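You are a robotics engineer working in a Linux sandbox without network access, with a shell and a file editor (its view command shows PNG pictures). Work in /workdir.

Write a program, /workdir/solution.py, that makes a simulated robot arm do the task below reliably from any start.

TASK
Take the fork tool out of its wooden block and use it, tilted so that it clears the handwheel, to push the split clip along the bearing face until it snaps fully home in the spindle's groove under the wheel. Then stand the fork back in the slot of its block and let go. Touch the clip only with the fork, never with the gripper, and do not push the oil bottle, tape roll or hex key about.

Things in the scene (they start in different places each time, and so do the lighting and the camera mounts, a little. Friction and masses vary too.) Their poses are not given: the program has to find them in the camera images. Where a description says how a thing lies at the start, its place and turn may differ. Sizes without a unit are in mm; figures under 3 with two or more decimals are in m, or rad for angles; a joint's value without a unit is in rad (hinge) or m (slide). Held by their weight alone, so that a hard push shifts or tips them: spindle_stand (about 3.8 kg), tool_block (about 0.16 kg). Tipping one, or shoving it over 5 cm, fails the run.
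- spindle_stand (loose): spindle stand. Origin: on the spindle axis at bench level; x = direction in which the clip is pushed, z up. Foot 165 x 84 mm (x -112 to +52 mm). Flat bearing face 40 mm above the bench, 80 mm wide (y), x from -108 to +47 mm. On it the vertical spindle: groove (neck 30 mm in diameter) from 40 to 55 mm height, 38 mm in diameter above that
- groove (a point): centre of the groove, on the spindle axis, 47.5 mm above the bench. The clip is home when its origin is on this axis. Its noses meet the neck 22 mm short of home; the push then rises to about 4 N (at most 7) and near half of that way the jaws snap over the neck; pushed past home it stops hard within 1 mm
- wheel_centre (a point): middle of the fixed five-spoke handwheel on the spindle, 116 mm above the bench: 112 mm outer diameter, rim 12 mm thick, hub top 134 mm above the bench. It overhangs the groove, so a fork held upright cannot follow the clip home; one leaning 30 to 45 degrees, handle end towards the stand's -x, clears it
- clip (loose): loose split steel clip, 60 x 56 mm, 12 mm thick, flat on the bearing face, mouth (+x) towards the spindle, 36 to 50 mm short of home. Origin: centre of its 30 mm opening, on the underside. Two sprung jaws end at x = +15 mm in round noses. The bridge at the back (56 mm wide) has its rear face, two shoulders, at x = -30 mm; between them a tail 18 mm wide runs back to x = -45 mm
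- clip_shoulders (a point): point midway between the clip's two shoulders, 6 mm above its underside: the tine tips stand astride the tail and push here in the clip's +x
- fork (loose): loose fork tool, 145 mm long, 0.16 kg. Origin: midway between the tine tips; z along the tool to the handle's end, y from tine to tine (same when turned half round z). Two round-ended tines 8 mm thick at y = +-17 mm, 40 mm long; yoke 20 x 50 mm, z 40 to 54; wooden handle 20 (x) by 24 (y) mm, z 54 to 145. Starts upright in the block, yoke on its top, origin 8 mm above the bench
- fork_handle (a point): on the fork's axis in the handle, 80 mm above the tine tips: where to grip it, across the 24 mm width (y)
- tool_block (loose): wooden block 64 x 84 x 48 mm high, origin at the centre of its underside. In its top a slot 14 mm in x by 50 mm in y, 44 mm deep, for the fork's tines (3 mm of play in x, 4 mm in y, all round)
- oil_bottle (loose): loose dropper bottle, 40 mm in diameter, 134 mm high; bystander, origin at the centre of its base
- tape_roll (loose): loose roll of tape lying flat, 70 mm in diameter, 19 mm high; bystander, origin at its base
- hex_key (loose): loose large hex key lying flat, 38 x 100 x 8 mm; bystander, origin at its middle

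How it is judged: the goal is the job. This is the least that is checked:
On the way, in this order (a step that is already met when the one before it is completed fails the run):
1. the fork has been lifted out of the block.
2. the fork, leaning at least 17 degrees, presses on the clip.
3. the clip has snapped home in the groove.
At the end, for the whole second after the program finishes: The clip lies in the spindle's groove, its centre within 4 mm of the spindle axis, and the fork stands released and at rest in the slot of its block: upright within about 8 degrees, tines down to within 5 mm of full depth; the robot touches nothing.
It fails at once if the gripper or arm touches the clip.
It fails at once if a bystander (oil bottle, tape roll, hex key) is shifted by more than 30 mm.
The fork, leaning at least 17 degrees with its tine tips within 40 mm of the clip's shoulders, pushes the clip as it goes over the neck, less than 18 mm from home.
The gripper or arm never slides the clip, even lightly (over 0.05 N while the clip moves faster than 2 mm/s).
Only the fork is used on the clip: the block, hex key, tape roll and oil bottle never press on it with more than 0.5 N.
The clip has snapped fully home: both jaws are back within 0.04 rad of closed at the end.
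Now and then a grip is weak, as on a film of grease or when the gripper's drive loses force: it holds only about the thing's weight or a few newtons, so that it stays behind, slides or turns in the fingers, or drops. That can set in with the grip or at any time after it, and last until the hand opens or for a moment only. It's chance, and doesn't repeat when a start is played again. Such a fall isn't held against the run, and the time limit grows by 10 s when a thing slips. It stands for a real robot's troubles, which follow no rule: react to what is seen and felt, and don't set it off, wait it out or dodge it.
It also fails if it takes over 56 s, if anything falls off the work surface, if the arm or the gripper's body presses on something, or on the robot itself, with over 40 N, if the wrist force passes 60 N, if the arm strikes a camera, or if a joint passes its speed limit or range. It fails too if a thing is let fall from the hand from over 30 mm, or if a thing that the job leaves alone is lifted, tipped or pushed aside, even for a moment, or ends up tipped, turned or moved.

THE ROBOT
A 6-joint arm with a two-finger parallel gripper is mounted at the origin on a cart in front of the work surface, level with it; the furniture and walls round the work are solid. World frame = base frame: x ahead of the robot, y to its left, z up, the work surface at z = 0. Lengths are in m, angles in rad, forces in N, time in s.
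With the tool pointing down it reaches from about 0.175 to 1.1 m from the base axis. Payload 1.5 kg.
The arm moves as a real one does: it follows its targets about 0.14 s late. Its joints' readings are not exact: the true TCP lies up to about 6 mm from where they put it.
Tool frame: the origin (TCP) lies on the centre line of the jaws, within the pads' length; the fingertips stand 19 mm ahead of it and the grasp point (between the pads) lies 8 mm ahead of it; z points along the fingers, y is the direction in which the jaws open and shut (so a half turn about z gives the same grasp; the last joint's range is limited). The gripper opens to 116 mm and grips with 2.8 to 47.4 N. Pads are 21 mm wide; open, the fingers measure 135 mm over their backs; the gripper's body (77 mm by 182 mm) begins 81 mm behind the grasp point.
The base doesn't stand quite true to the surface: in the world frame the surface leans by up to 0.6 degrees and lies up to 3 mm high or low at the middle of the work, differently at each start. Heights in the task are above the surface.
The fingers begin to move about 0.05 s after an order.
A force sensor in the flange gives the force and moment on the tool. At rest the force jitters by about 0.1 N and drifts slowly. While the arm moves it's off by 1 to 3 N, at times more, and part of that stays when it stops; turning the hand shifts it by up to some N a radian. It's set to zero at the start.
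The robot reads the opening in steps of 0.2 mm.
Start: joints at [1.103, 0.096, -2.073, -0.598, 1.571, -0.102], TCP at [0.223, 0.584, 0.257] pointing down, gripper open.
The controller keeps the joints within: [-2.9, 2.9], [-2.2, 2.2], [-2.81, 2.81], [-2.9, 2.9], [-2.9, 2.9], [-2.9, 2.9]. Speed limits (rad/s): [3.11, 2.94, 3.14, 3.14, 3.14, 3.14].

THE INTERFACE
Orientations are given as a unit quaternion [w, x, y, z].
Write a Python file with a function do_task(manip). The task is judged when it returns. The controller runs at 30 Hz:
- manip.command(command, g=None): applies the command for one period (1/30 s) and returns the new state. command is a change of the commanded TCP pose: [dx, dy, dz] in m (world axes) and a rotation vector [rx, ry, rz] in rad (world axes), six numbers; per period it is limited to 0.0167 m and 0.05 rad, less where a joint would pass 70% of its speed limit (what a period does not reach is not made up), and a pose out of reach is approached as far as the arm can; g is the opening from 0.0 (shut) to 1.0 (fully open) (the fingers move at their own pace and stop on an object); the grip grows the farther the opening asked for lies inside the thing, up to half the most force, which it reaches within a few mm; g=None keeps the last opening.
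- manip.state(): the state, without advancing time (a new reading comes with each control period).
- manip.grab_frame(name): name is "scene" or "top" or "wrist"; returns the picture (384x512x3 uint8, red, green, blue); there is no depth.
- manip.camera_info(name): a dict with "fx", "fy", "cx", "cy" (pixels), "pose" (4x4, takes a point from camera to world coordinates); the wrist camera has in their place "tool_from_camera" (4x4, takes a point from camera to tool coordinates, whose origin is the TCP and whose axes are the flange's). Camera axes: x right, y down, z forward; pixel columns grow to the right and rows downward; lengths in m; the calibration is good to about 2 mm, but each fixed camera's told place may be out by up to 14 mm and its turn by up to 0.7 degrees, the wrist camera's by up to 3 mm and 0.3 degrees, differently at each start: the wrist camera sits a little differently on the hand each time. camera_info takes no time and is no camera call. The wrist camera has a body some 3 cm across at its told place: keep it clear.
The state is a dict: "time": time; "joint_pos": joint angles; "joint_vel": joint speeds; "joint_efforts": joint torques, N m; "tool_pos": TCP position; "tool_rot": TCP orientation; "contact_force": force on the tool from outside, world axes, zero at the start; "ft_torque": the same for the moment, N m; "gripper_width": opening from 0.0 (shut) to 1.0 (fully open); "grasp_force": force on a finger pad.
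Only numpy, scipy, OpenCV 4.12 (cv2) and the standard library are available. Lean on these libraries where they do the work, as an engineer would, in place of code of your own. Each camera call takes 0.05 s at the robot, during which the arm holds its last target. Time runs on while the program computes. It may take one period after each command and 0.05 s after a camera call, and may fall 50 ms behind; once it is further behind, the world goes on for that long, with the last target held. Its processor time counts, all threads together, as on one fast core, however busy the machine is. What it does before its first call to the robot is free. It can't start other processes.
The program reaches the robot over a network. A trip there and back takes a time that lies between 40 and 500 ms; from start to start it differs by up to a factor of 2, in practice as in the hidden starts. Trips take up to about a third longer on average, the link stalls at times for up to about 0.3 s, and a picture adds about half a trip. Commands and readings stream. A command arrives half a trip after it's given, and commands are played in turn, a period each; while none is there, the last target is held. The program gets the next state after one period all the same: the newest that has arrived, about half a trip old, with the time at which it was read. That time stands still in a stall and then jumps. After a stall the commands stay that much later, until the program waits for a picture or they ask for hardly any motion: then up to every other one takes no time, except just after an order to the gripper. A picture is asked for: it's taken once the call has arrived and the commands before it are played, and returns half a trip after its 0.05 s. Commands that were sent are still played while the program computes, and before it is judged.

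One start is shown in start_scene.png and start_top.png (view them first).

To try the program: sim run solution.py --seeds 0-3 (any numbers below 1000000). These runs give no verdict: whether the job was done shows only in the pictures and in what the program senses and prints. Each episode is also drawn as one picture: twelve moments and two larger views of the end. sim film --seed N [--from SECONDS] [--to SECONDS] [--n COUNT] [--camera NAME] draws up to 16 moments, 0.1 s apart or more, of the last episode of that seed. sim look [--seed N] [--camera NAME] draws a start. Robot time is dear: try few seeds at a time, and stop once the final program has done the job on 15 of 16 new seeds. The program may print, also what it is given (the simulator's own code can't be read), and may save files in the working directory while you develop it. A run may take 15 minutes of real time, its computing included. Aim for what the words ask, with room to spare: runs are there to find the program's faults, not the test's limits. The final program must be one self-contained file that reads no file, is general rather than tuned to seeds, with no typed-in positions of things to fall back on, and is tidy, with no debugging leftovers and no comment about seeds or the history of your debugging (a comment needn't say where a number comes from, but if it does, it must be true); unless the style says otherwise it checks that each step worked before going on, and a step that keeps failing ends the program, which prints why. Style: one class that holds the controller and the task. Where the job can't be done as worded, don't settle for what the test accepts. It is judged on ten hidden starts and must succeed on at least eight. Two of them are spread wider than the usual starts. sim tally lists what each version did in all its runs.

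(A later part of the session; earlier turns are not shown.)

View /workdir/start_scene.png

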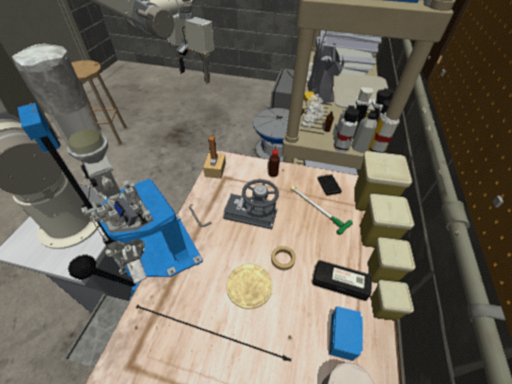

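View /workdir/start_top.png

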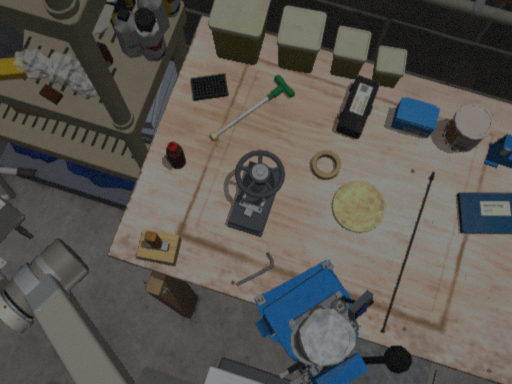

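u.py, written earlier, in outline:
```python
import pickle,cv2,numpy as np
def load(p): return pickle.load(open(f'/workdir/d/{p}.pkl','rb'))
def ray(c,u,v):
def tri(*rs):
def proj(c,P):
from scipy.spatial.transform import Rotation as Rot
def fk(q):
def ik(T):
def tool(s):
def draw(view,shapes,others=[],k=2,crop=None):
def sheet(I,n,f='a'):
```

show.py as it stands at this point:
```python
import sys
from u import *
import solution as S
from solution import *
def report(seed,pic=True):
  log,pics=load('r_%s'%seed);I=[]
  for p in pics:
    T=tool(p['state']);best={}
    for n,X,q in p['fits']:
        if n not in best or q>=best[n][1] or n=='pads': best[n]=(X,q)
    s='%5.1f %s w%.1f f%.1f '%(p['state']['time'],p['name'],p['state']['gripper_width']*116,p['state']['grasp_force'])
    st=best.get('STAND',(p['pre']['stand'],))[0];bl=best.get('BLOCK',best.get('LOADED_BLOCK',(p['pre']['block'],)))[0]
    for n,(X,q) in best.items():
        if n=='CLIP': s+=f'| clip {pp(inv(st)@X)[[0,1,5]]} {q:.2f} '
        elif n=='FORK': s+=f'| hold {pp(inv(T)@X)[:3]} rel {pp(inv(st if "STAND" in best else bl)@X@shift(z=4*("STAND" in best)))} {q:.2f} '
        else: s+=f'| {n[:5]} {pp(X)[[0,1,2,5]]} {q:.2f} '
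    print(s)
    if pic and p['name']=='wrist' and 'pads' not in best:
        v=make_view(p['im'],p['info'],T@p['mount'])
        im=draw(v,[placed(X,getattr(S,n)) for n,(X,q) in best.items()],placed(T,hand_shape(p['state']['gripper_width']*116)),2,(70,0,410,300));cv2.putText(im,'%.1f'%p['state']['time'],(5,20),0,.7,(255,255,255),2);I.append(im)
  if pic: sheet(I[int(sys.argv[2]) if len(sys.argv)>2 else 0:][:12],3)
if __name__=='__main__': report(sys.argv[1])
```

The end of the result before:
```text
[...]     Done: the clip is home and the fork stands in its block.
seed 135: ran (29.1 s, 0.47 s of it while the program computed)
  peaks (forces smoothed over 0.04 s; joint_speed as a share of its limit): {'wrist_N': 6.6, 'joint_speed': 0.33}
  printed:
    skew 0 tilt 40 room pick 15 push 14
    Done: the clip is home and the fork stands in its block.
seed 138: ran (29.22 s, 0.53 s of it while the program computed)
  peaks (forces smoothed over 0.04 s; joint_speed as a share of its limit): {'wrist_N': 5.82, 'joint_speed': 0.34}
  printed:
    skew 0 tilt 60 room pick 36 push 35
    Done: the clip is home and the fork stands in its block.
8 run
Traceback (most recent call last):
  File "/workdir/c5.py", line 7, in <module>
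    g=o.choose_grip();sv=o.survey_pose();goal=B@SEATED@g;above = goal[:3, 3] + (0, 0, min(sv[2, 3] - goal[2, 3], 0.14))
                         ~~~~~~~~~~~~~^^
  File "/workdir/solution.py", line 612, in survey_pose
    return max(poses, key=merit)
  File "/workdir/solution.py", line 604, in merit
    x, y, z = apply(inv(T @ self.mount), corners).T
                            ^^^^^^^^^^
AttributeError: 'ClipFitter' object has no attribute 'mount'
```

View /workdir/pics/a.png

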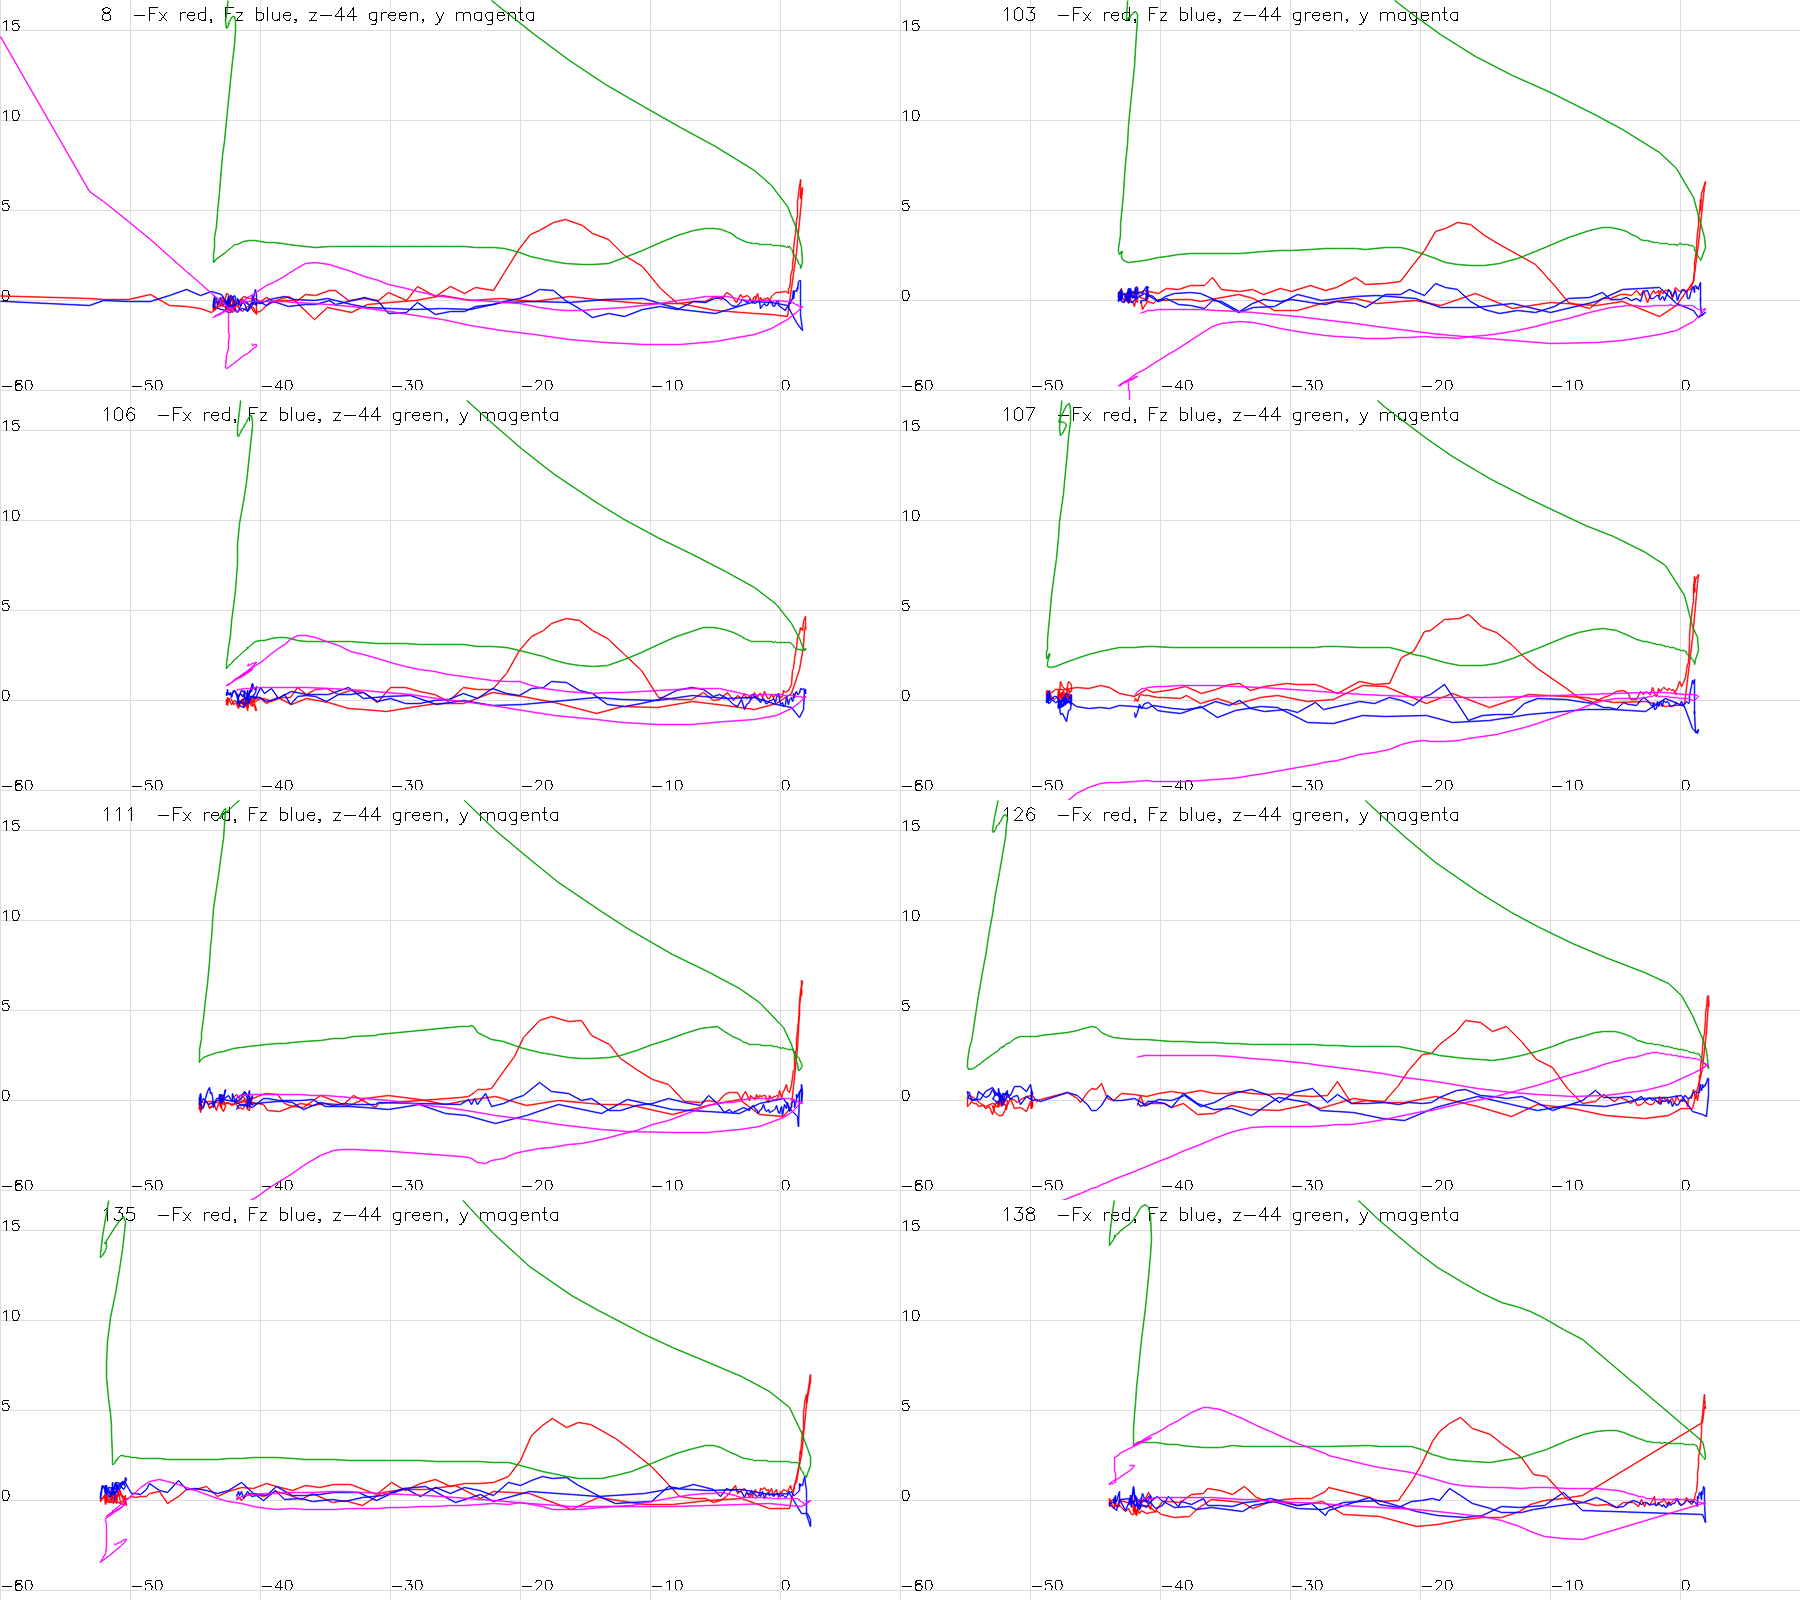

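```bash
cd /workdir; cat > summ.py <<'E'
import sys
from u import *
for seed in sys.argv[1:]:
    log,pics=load('r_'+seed);s=''
    for p in pics[2:]:
        b={}
        for n,X,q in p['fits']: b[n[0]]=max(b.get(n[0],0),q)
        s+=' '.join('%s%.0f'%(n,q*100) for n,q in b.items())+' | '
    g=[l[1]['grasp_force'] for i,l in enumerate(log[:-3]) if all(x[1]['gripper_width']*116<22 for x in log[max(i-3,0):i+4])]
    print(seed,s,'g %.1f'%min(g or [0]))
E
python3 summ.py 8 103 106 107 111 126 135 138; python3 show.py 103; sim tally
```

View /workdir/pics/a.png

```text
8 S89 L100 C89 | L97 F96 | F89 B94 | F92 S51 C88 | F95 S52 C66 | F88 B97 | F94 B99 | L96 F95 |  g 23.7
103 S88 L86 C93 | L86 F86 | F79 B100 | F83 S38 | F77 B96 | F87 B94 | L93 F91 | L92 F90 | F74 B100 | F79 S45 C80 | F78 S46 C81 | F75 B100 | F86 B98 | L92 F91 |  g 23.7
106 S85 L96 C84 | L72 F67 | F74 B99 | F65 S56 C95 | F60 S55 C74 | F72 B98 | F65 B76 | L74 F72 |  g 23.7
107 S92 L98 C97 | L99 F97 | F90 B100 | F96 S86 C100 | F90 S85 C86 | F91 B100 | F95 B100 | L97 F97 |  g 23.7
111 S86 L96 C89 | L97 F95 | F97 B97 | F96 S64 C86 | F96 S65 C69 | F98 B97 | F93 B99 | L96 F96 |  g 6.7
126 S91 L91 C95 | L95 F94 | F96 B84 | F92 S54 C79 | F92 S59 C63 | F91 B81 | F96 B97 | L93 F92 |  g 23.6
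135 S88 L82 C97 | L97 F97 | F83 B98 | F84 S76 C84 | F85 S75 C62 | F82 B99 | F94 B100 | L97 F96 |  g 23.7
138 S93 L93 C92 | L97 F95 | F96 B86 | F92 S58 C84 | F91 S59 C84 | F96 B87 | F94 B99 | L96 F93 |  g 23.7
  0.1 wrist w115.9 f0.0 | pads [-0.   0.  -0.1  0. ] 0.89 
  0.2 top w115.9 f0.0 | STAND [602.  165.4   0.    8.8] 0.88 | LOADE [470.1 341.1  -0.   10.9] 0.93 
  3.5 wrist w115.9 f0.0 | STAND [607.5 140.1   2.9   9.2] 0.88 | LOADE [475.5 318.6   5.9  10.9] 0.86 | clip [-37.   -2.1   1.2] 0.93 
  6.0 wrist w52.0 f0.0 | LOADE [473.9 319.9   1.6  11.2] 0.86 | hold [101.   -1.9  40.9] rel [-0.  -0.2  8.   0.   0.  -0.5] 0.86 
  9.0 wrist w19.8 f23.7 | hold [96.4 -0.2 39.9] rel [ 0.4 -0.  67.7  0.6  0.  -0.8] 0.79 | BLOCK [473.9 320.4   1.6  11.3] 1.00 
 11.4 wrist w19.8 f23.7 | hold [96.3 -0.2 40.8] rel [-75.4  -6.1  77.4  -0.1 -33.1   0.3] 0.83 | STAND [606.4 142.    1.7   8.9] 0.38 
 13.7 wrist w19.8 f23.7 | hold [96.4  0.  40.1] rel [-0.1 -0.9 68.   0.  -0.1  0. ] 0.77 | BLOCK [474.1 320.5   1.7  11.3] 0.96 
 16.8 wrist w19.8 f23.7 | hold [95.7 -0.4 42.3] rel [-0.2 -1.9  8.1 -1.6  0.2  0.1] 0.87 | BLOCK [474.  320.3   1.7  11.3] 0.94 
 18.6 wrist w52.0 f0.0 | LOADE [474.1 319.9   1.6  11.5] 0.93 | hold [115.3  -0.4  46.4] rel [ 0.1  0.2  8.   0.   0.  -0.3] 0.91 
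 19.8 wrist w52.0 f0.0 | LOADE [473.9 319.9   1.5  11.4] 0.92 | hold [93.1 -0.6 49. ] rel [ 0.1  0.3  8.   0.   0.  -0.2] 0.90 
 22.2 wrist w19.8 f23.7 | hold [93.1 -0.  48.2] rel [ 0.7  0.5 67.7  0.8 -0.1 -0.2] 0.74 | BLOCK [473.9 319.8   1.5  11.3] 1.00 
 24.6 wrist w19.8 f23.7 | hold [93.2 -0.2 48.5] rel [-75.   -6.5  76.4  -0.  -32.7   0.3] 0.79 | STAND [606.  143.5   3.2   9.1] 0.45 | clip [-36.4  -2.3   2.5] 0.80 
 31.5 wrist w19.8 f23.7 | hold [93.2 -0.2 48.8] rel [-75.5  -1.6  75.4  -0.  -32.9  -0.2] 0.78 | STAND [605.9 144.3   3.5   9.5] 0.46 | clip [2.3 0.1 0.1] 0.81 
 33.9 wrist w19.8 f23.7 | hold [93.4  0.  47.8] rel [-0.9 -0.1 68.   0.5 -0.1  0.1] 0.75 | BLOCK [474.2 320.2   1.6  11.2] 1.00 
 36.5 wrist w19.8 f23.7 | hold [92.9 -0.2 48.9] rel [ 0.1 -1.1  8.2 -0.9  0.  -0.1] 0.86 | BLOCK [474.3 320.1   1.7  11.5] 0.98 
 38.2 wrist w52.0 f0.0 | LOADE [474.5 320.1   1.7  11.7] 0.92 | hold [111.4   0.4  55.4] rel [ 0.1  0.1  8.  -0.   0.  -0.1] 0.91 
version 1, p0.py: 2 runs, on seeds 0-1; peak wrist force 0 N, highest fall 0 mm, largest shift of a thing to be left alone 0 mm
version 2, p0.py: 12 runs, on seeds 0-11; peak wrist force 0 N, highest fall 0 mm, largest shift of a thing to be left alone 0 mm
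version 3, p1.py: 1 runs, on seeds 0; peak wrist force 2 N, highest fall 0 mm, largest shift of a thing to be left alone 0 mm
version 4, p2.py: 1 runs, on seeds 0; peak wrist force 1 N, highest fall 0 mm, largest shift of a thing to be left alone 0 mm
version 5, dev.py: 1 runs, on seeds 10; peak wrist force 28 N, highest fall 0 mm, largest shift of a thing to be left alone 0 mm
version 6, dev.py: 2 runs, on seeds 9-10; peak wrist force 13 N, highest fall 0 mm, largest shift of a thing to be left alone 0 mm
version 7, dev.py: 5 runs, on seeds 0-1,3,6,8; peak wrist force 6 N, highest fall 0 mm, largest shift of a thing to be left alone 0 mm
version 8, dev.py: 8 runs, on seeds 8,103,106-107,111,126,135,138; peak wrist force 7 N, highest fall 0 mm, largest shift of a thing to be left alone 0 mm
The program as it stands hasn't run.
```

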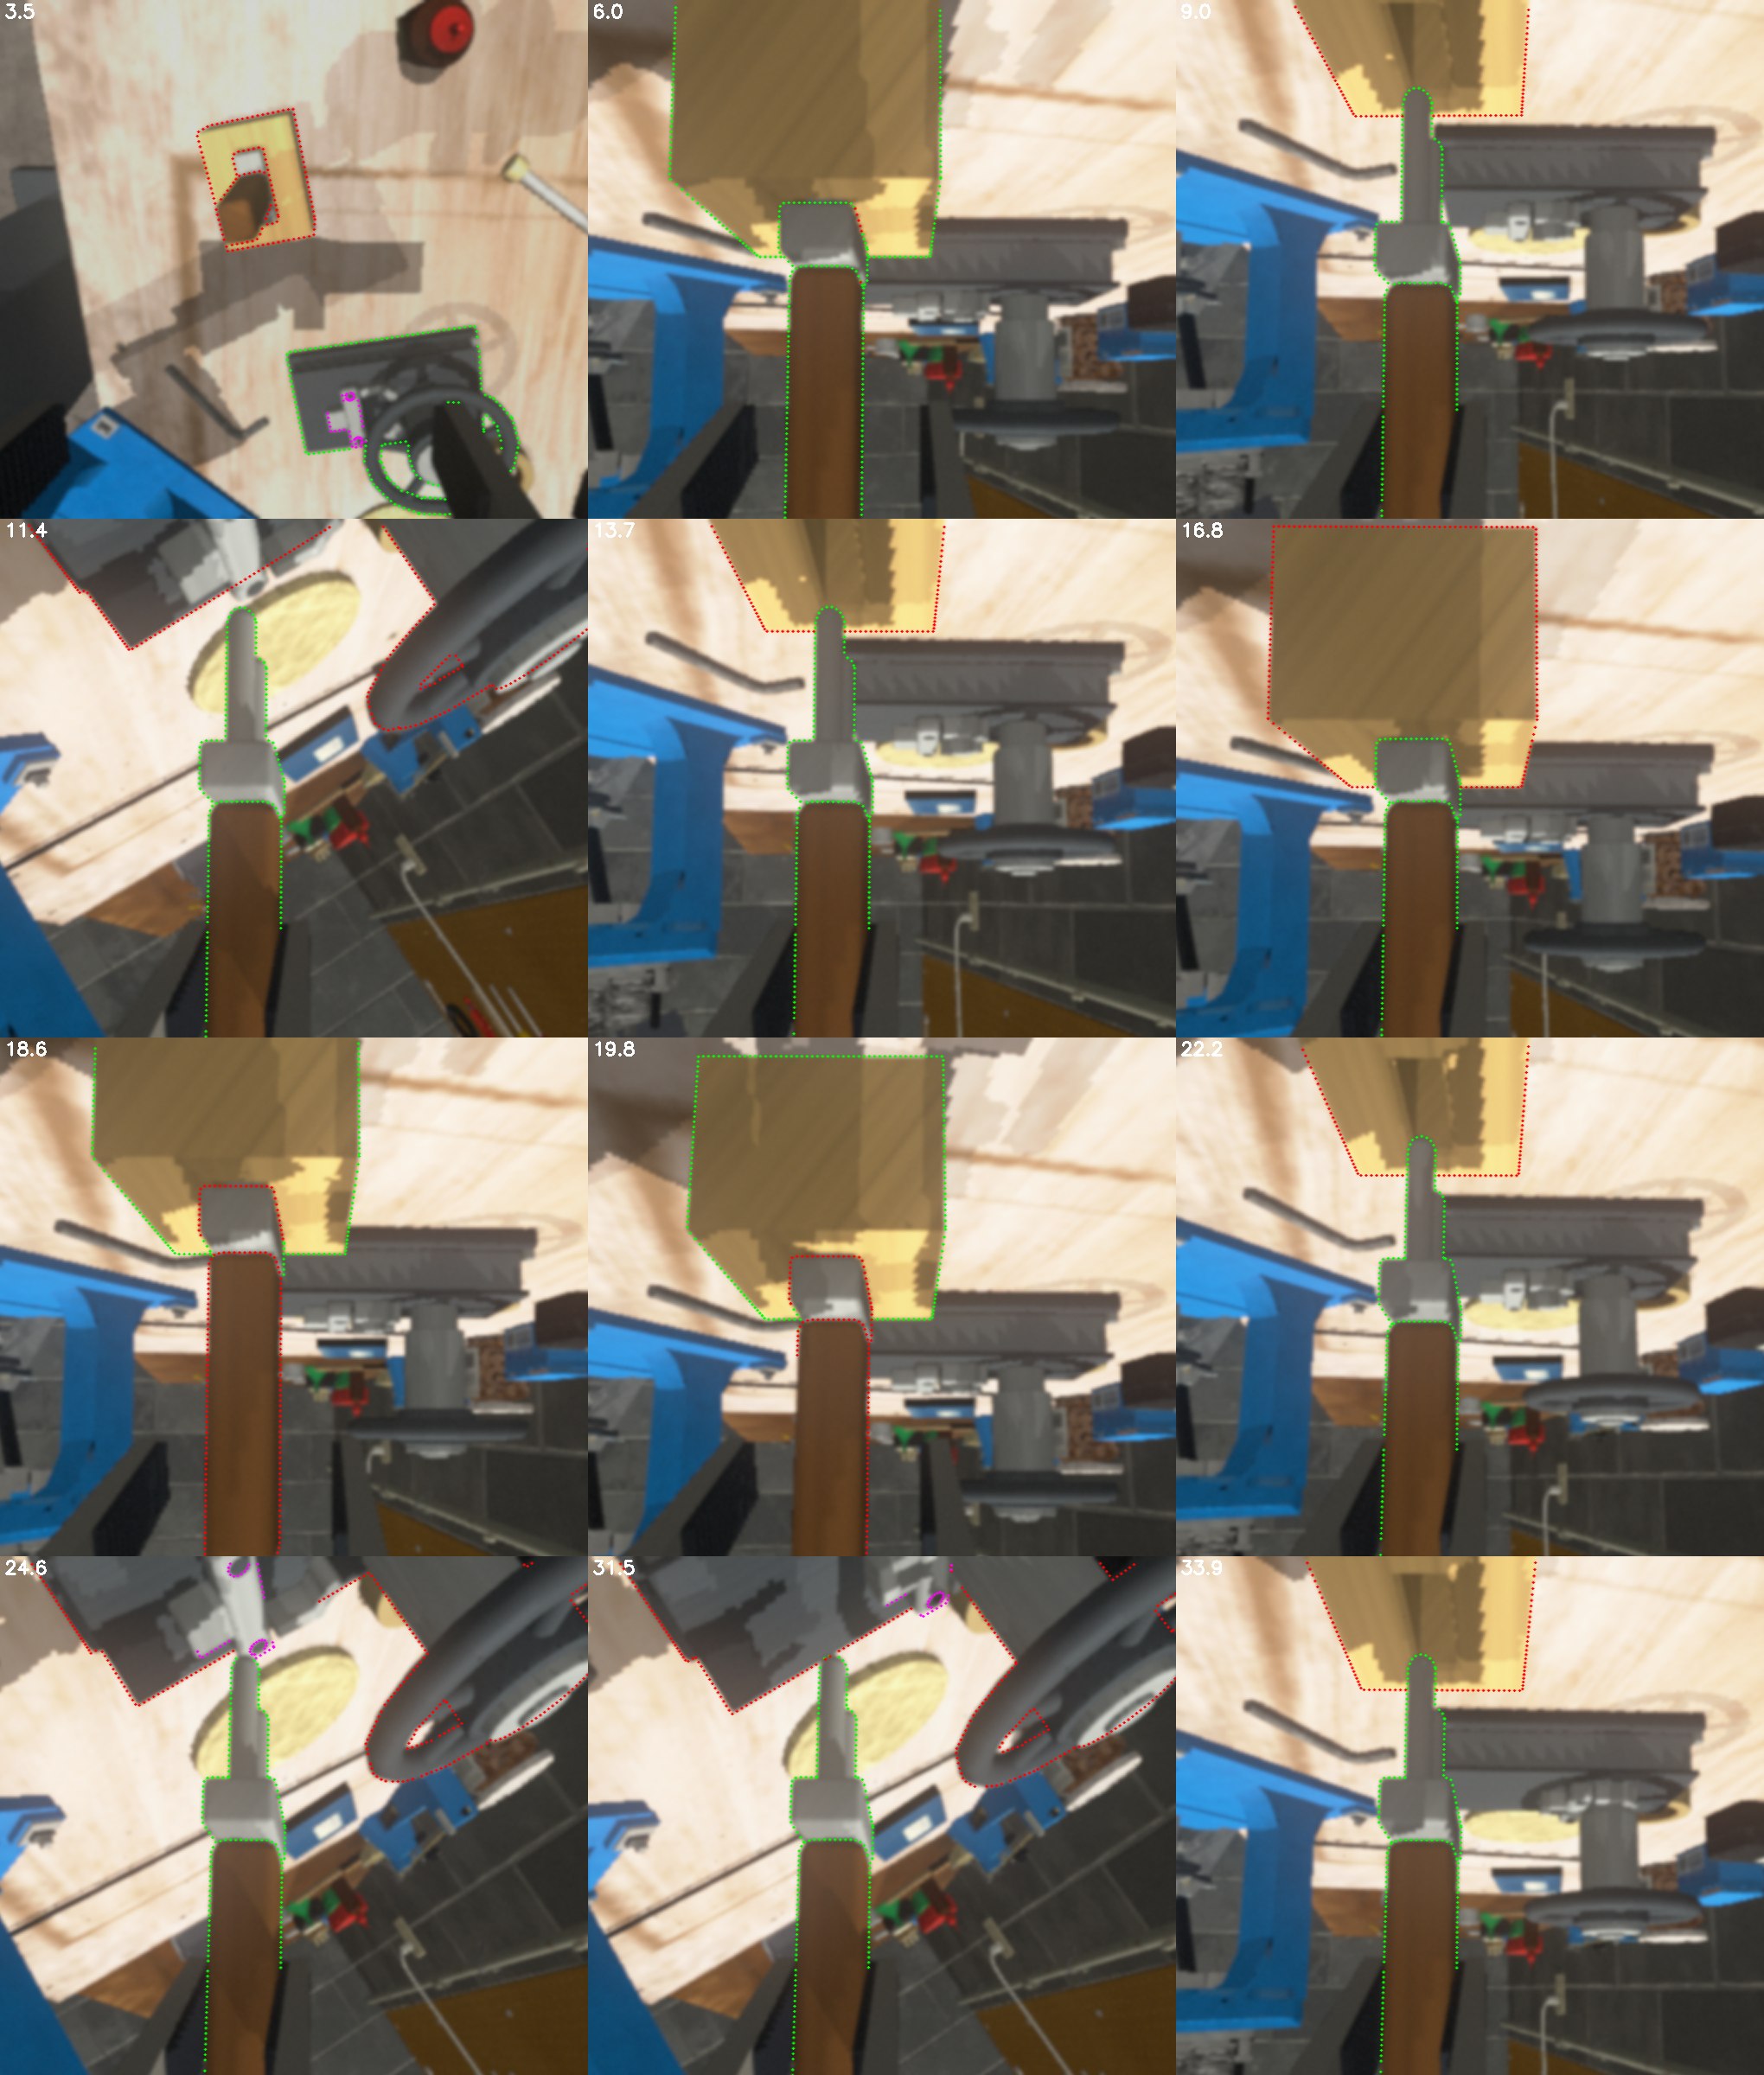

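```bash
cd /workdir; python3 show.py 111; python3 show.py 106; python3 -c "
from u import *
for s in (6,111):
  l0=-1
  for T,st,g in load('r_%d'%s)[0]:
    if abs(st['grasp_force']-l0)>1: l0=st['grasp_force'];print(s,st['time'],round(l0,1),round(st['gripper_width']*116,1))"
```

View /workdir/pics/a.png

```text
  0.1 wrist w115.9 f0.0 | pads [-0.   0.1 -0.2  0. ] 0.85 
  0.3 top w115.9 f0.0 | STAND [658.8 127.2   0.    2.7] 0.92 | LOADE [396.6 316.7  -0.   10.1] 0.93 
  3.6 wrist w115.9 f0.0 | STAND [662.3 144.2   6.1   2.4] 0.86 | LOADE [397.3 332.7   6.5  10.2] 0.96 | clip [-38.2  -2.6   4.8] 0.89 
  6.5 wrist w52.0 f0.0 | LOADE [396.5 334.1   5.3  10. ] 0.97 | hold [74.1 -0.5 78.3] rel [-0.  -0.2  8.   0.   0.  -0.2] 0.95 
  9.0 wrist w19.8 f23.7 | hold [76.  -0.5 78.7] rel [ 0.2  1.  65.7  0.4  0.1 -0. ] 0.97 | BLOCK [396.3 334.    5.5  10.1] 0.97 
 11.8 wrist w19.8 f23.7 | hold [75.6 -0.7 79.6] rel [-76.2  -7.4  75.6  -0.  -32.5   0. ] 0.96 | STAND [660.8 144.8   6.7   2.5] 0.64 | clip [-37.5  -2.8   6. ] 0.86 
 19.0 wrist w19.8 f23.7 | hold [76.  -0.7 78.8] rel [-75.9  -0.2  75.7   0.3 -32.8  -0. ] 0.96 | STAND [660.8 145.    6.9   2.5] 0.65 | clip [ 2.6 -0.3 -0.1] 0.69 
 21.8 wrist w19.8 f23.7 | hold [75.9 -0.5 79.2] rel [-1.1  0.2 67.7  0.1 -0.   0.3] 0.98 | BLOCK [396.5 334.4   5.6  10. ] 0.97 
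 24.9 wrist w19.8 f23.7 | hold [75.9 -0.4 79.6] rel [ 0.2 -0.1  7.9  0.1 -0.1  0. ] 0.93 | BLOCK [396.5 334.3   5.5  10.1] 0.99 
 26.5 wrist w52.0 f0.0 | LOADE [396.5 334.1   5.3  10.1] 0.96 | hold [90.2 -0.1 92.9] rel [ 0.1  0.3  8.   0.   0.  -0.2] 0.96 
  0.1 wrist w115.9 f0.0 | pads [-0.  -0.  -0.1  0. ] 0.72 
  0.2 top w115.9 f0.0 | STAND [668.2  89.2   0.   -4.6] 0.91 | LOADE [503.  296.6  -0.  -19.6] 0.97 
  3.8 wrist w115.9 f0.0 | STAND [674.4  98.1   4.2  -4.6] 0.85 | LOADE [508.5 307.4   6.6 -19.9] 0.96 | clip [-34.8  -0.8  -2.8] 0.84 
  6.0 wrist w52.0 f0.0 | LOADE [508.4 307.6   4.6 -19.9] 0.72 | hold [59.6 -0.4 92.2] rel [-0.  -0.2  8.   0.   0.  -0.2] 0.67 
  8.3 wrist w19.8 f23.7 | hold [59.9 -0.1 91.4] rel [ 0.2  0.4 67.3  0.8  0.  -0.2] 0.74 | BLOCK [508.5 307.7   4.8 -19.9] 0.99 
 10.9 wrist w19.8 f23.7 | hold [60.  -0.2 91.5] rel [-74.9   2.2  76.4   0.3 -32.7  -0.1] 0.65 | STAND [674.8  97.9   4.4  -4.3] 0.56 | clip [-34.9  -1.5  -4.6] 0.95 
 17.7 wrist w19.8 f23.7 | hold [60.7 -0.3 91.2] rel [-75.9   0.9  75.3   0.6 -32.8  -0.1] 0.60 | STAND [675.   98.3   4.7  -4.2] 0.55 | clip [ 2.3  0.4 -1.2] 0.74 
 20.7 wrist w19.8 f23.7 | hold [60.4 -0.2 91.7] rel [-1.  -0.3 67.4  0.2  0.   0.1] 0.72 | BLOCK [508.9 307.9   4.9 -19.9] 0.98 
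 23.7 wrist w19.8 f23.7 | hold [61.2 -0.1 90.9] rel [ 0.6  1.2  8.4  0.6 -0.  -0. ] 0.65 | BLOCK [508.6 307.9   4.8 -19.9] 0.76 
 25.2 wrist w52.0 f0.0 | LOADE [508.4 307.6   4.5 -19.9] 0.74 | hold [ 72.2   0.3 107.8] rel [ 0.2  0.4  8.  -0.   0.  -0.1] 0.72 
6 6.8417 0.0 20.5
6 6.8833 23.7 19.8
6 13.5833 20.0 19.8
6 13.6167 18.7 19.8
6 27.725 0.0 22.1
111 6.9 21.8 19.8
111 6.95 23.7 19.8
111 7.1 13.3 20.0
111 7.15 7.3 20.0
111 7.575 23.7 19.8
111 24.9917 1.2 20.0
111 25.0333 0.0 22.7
```

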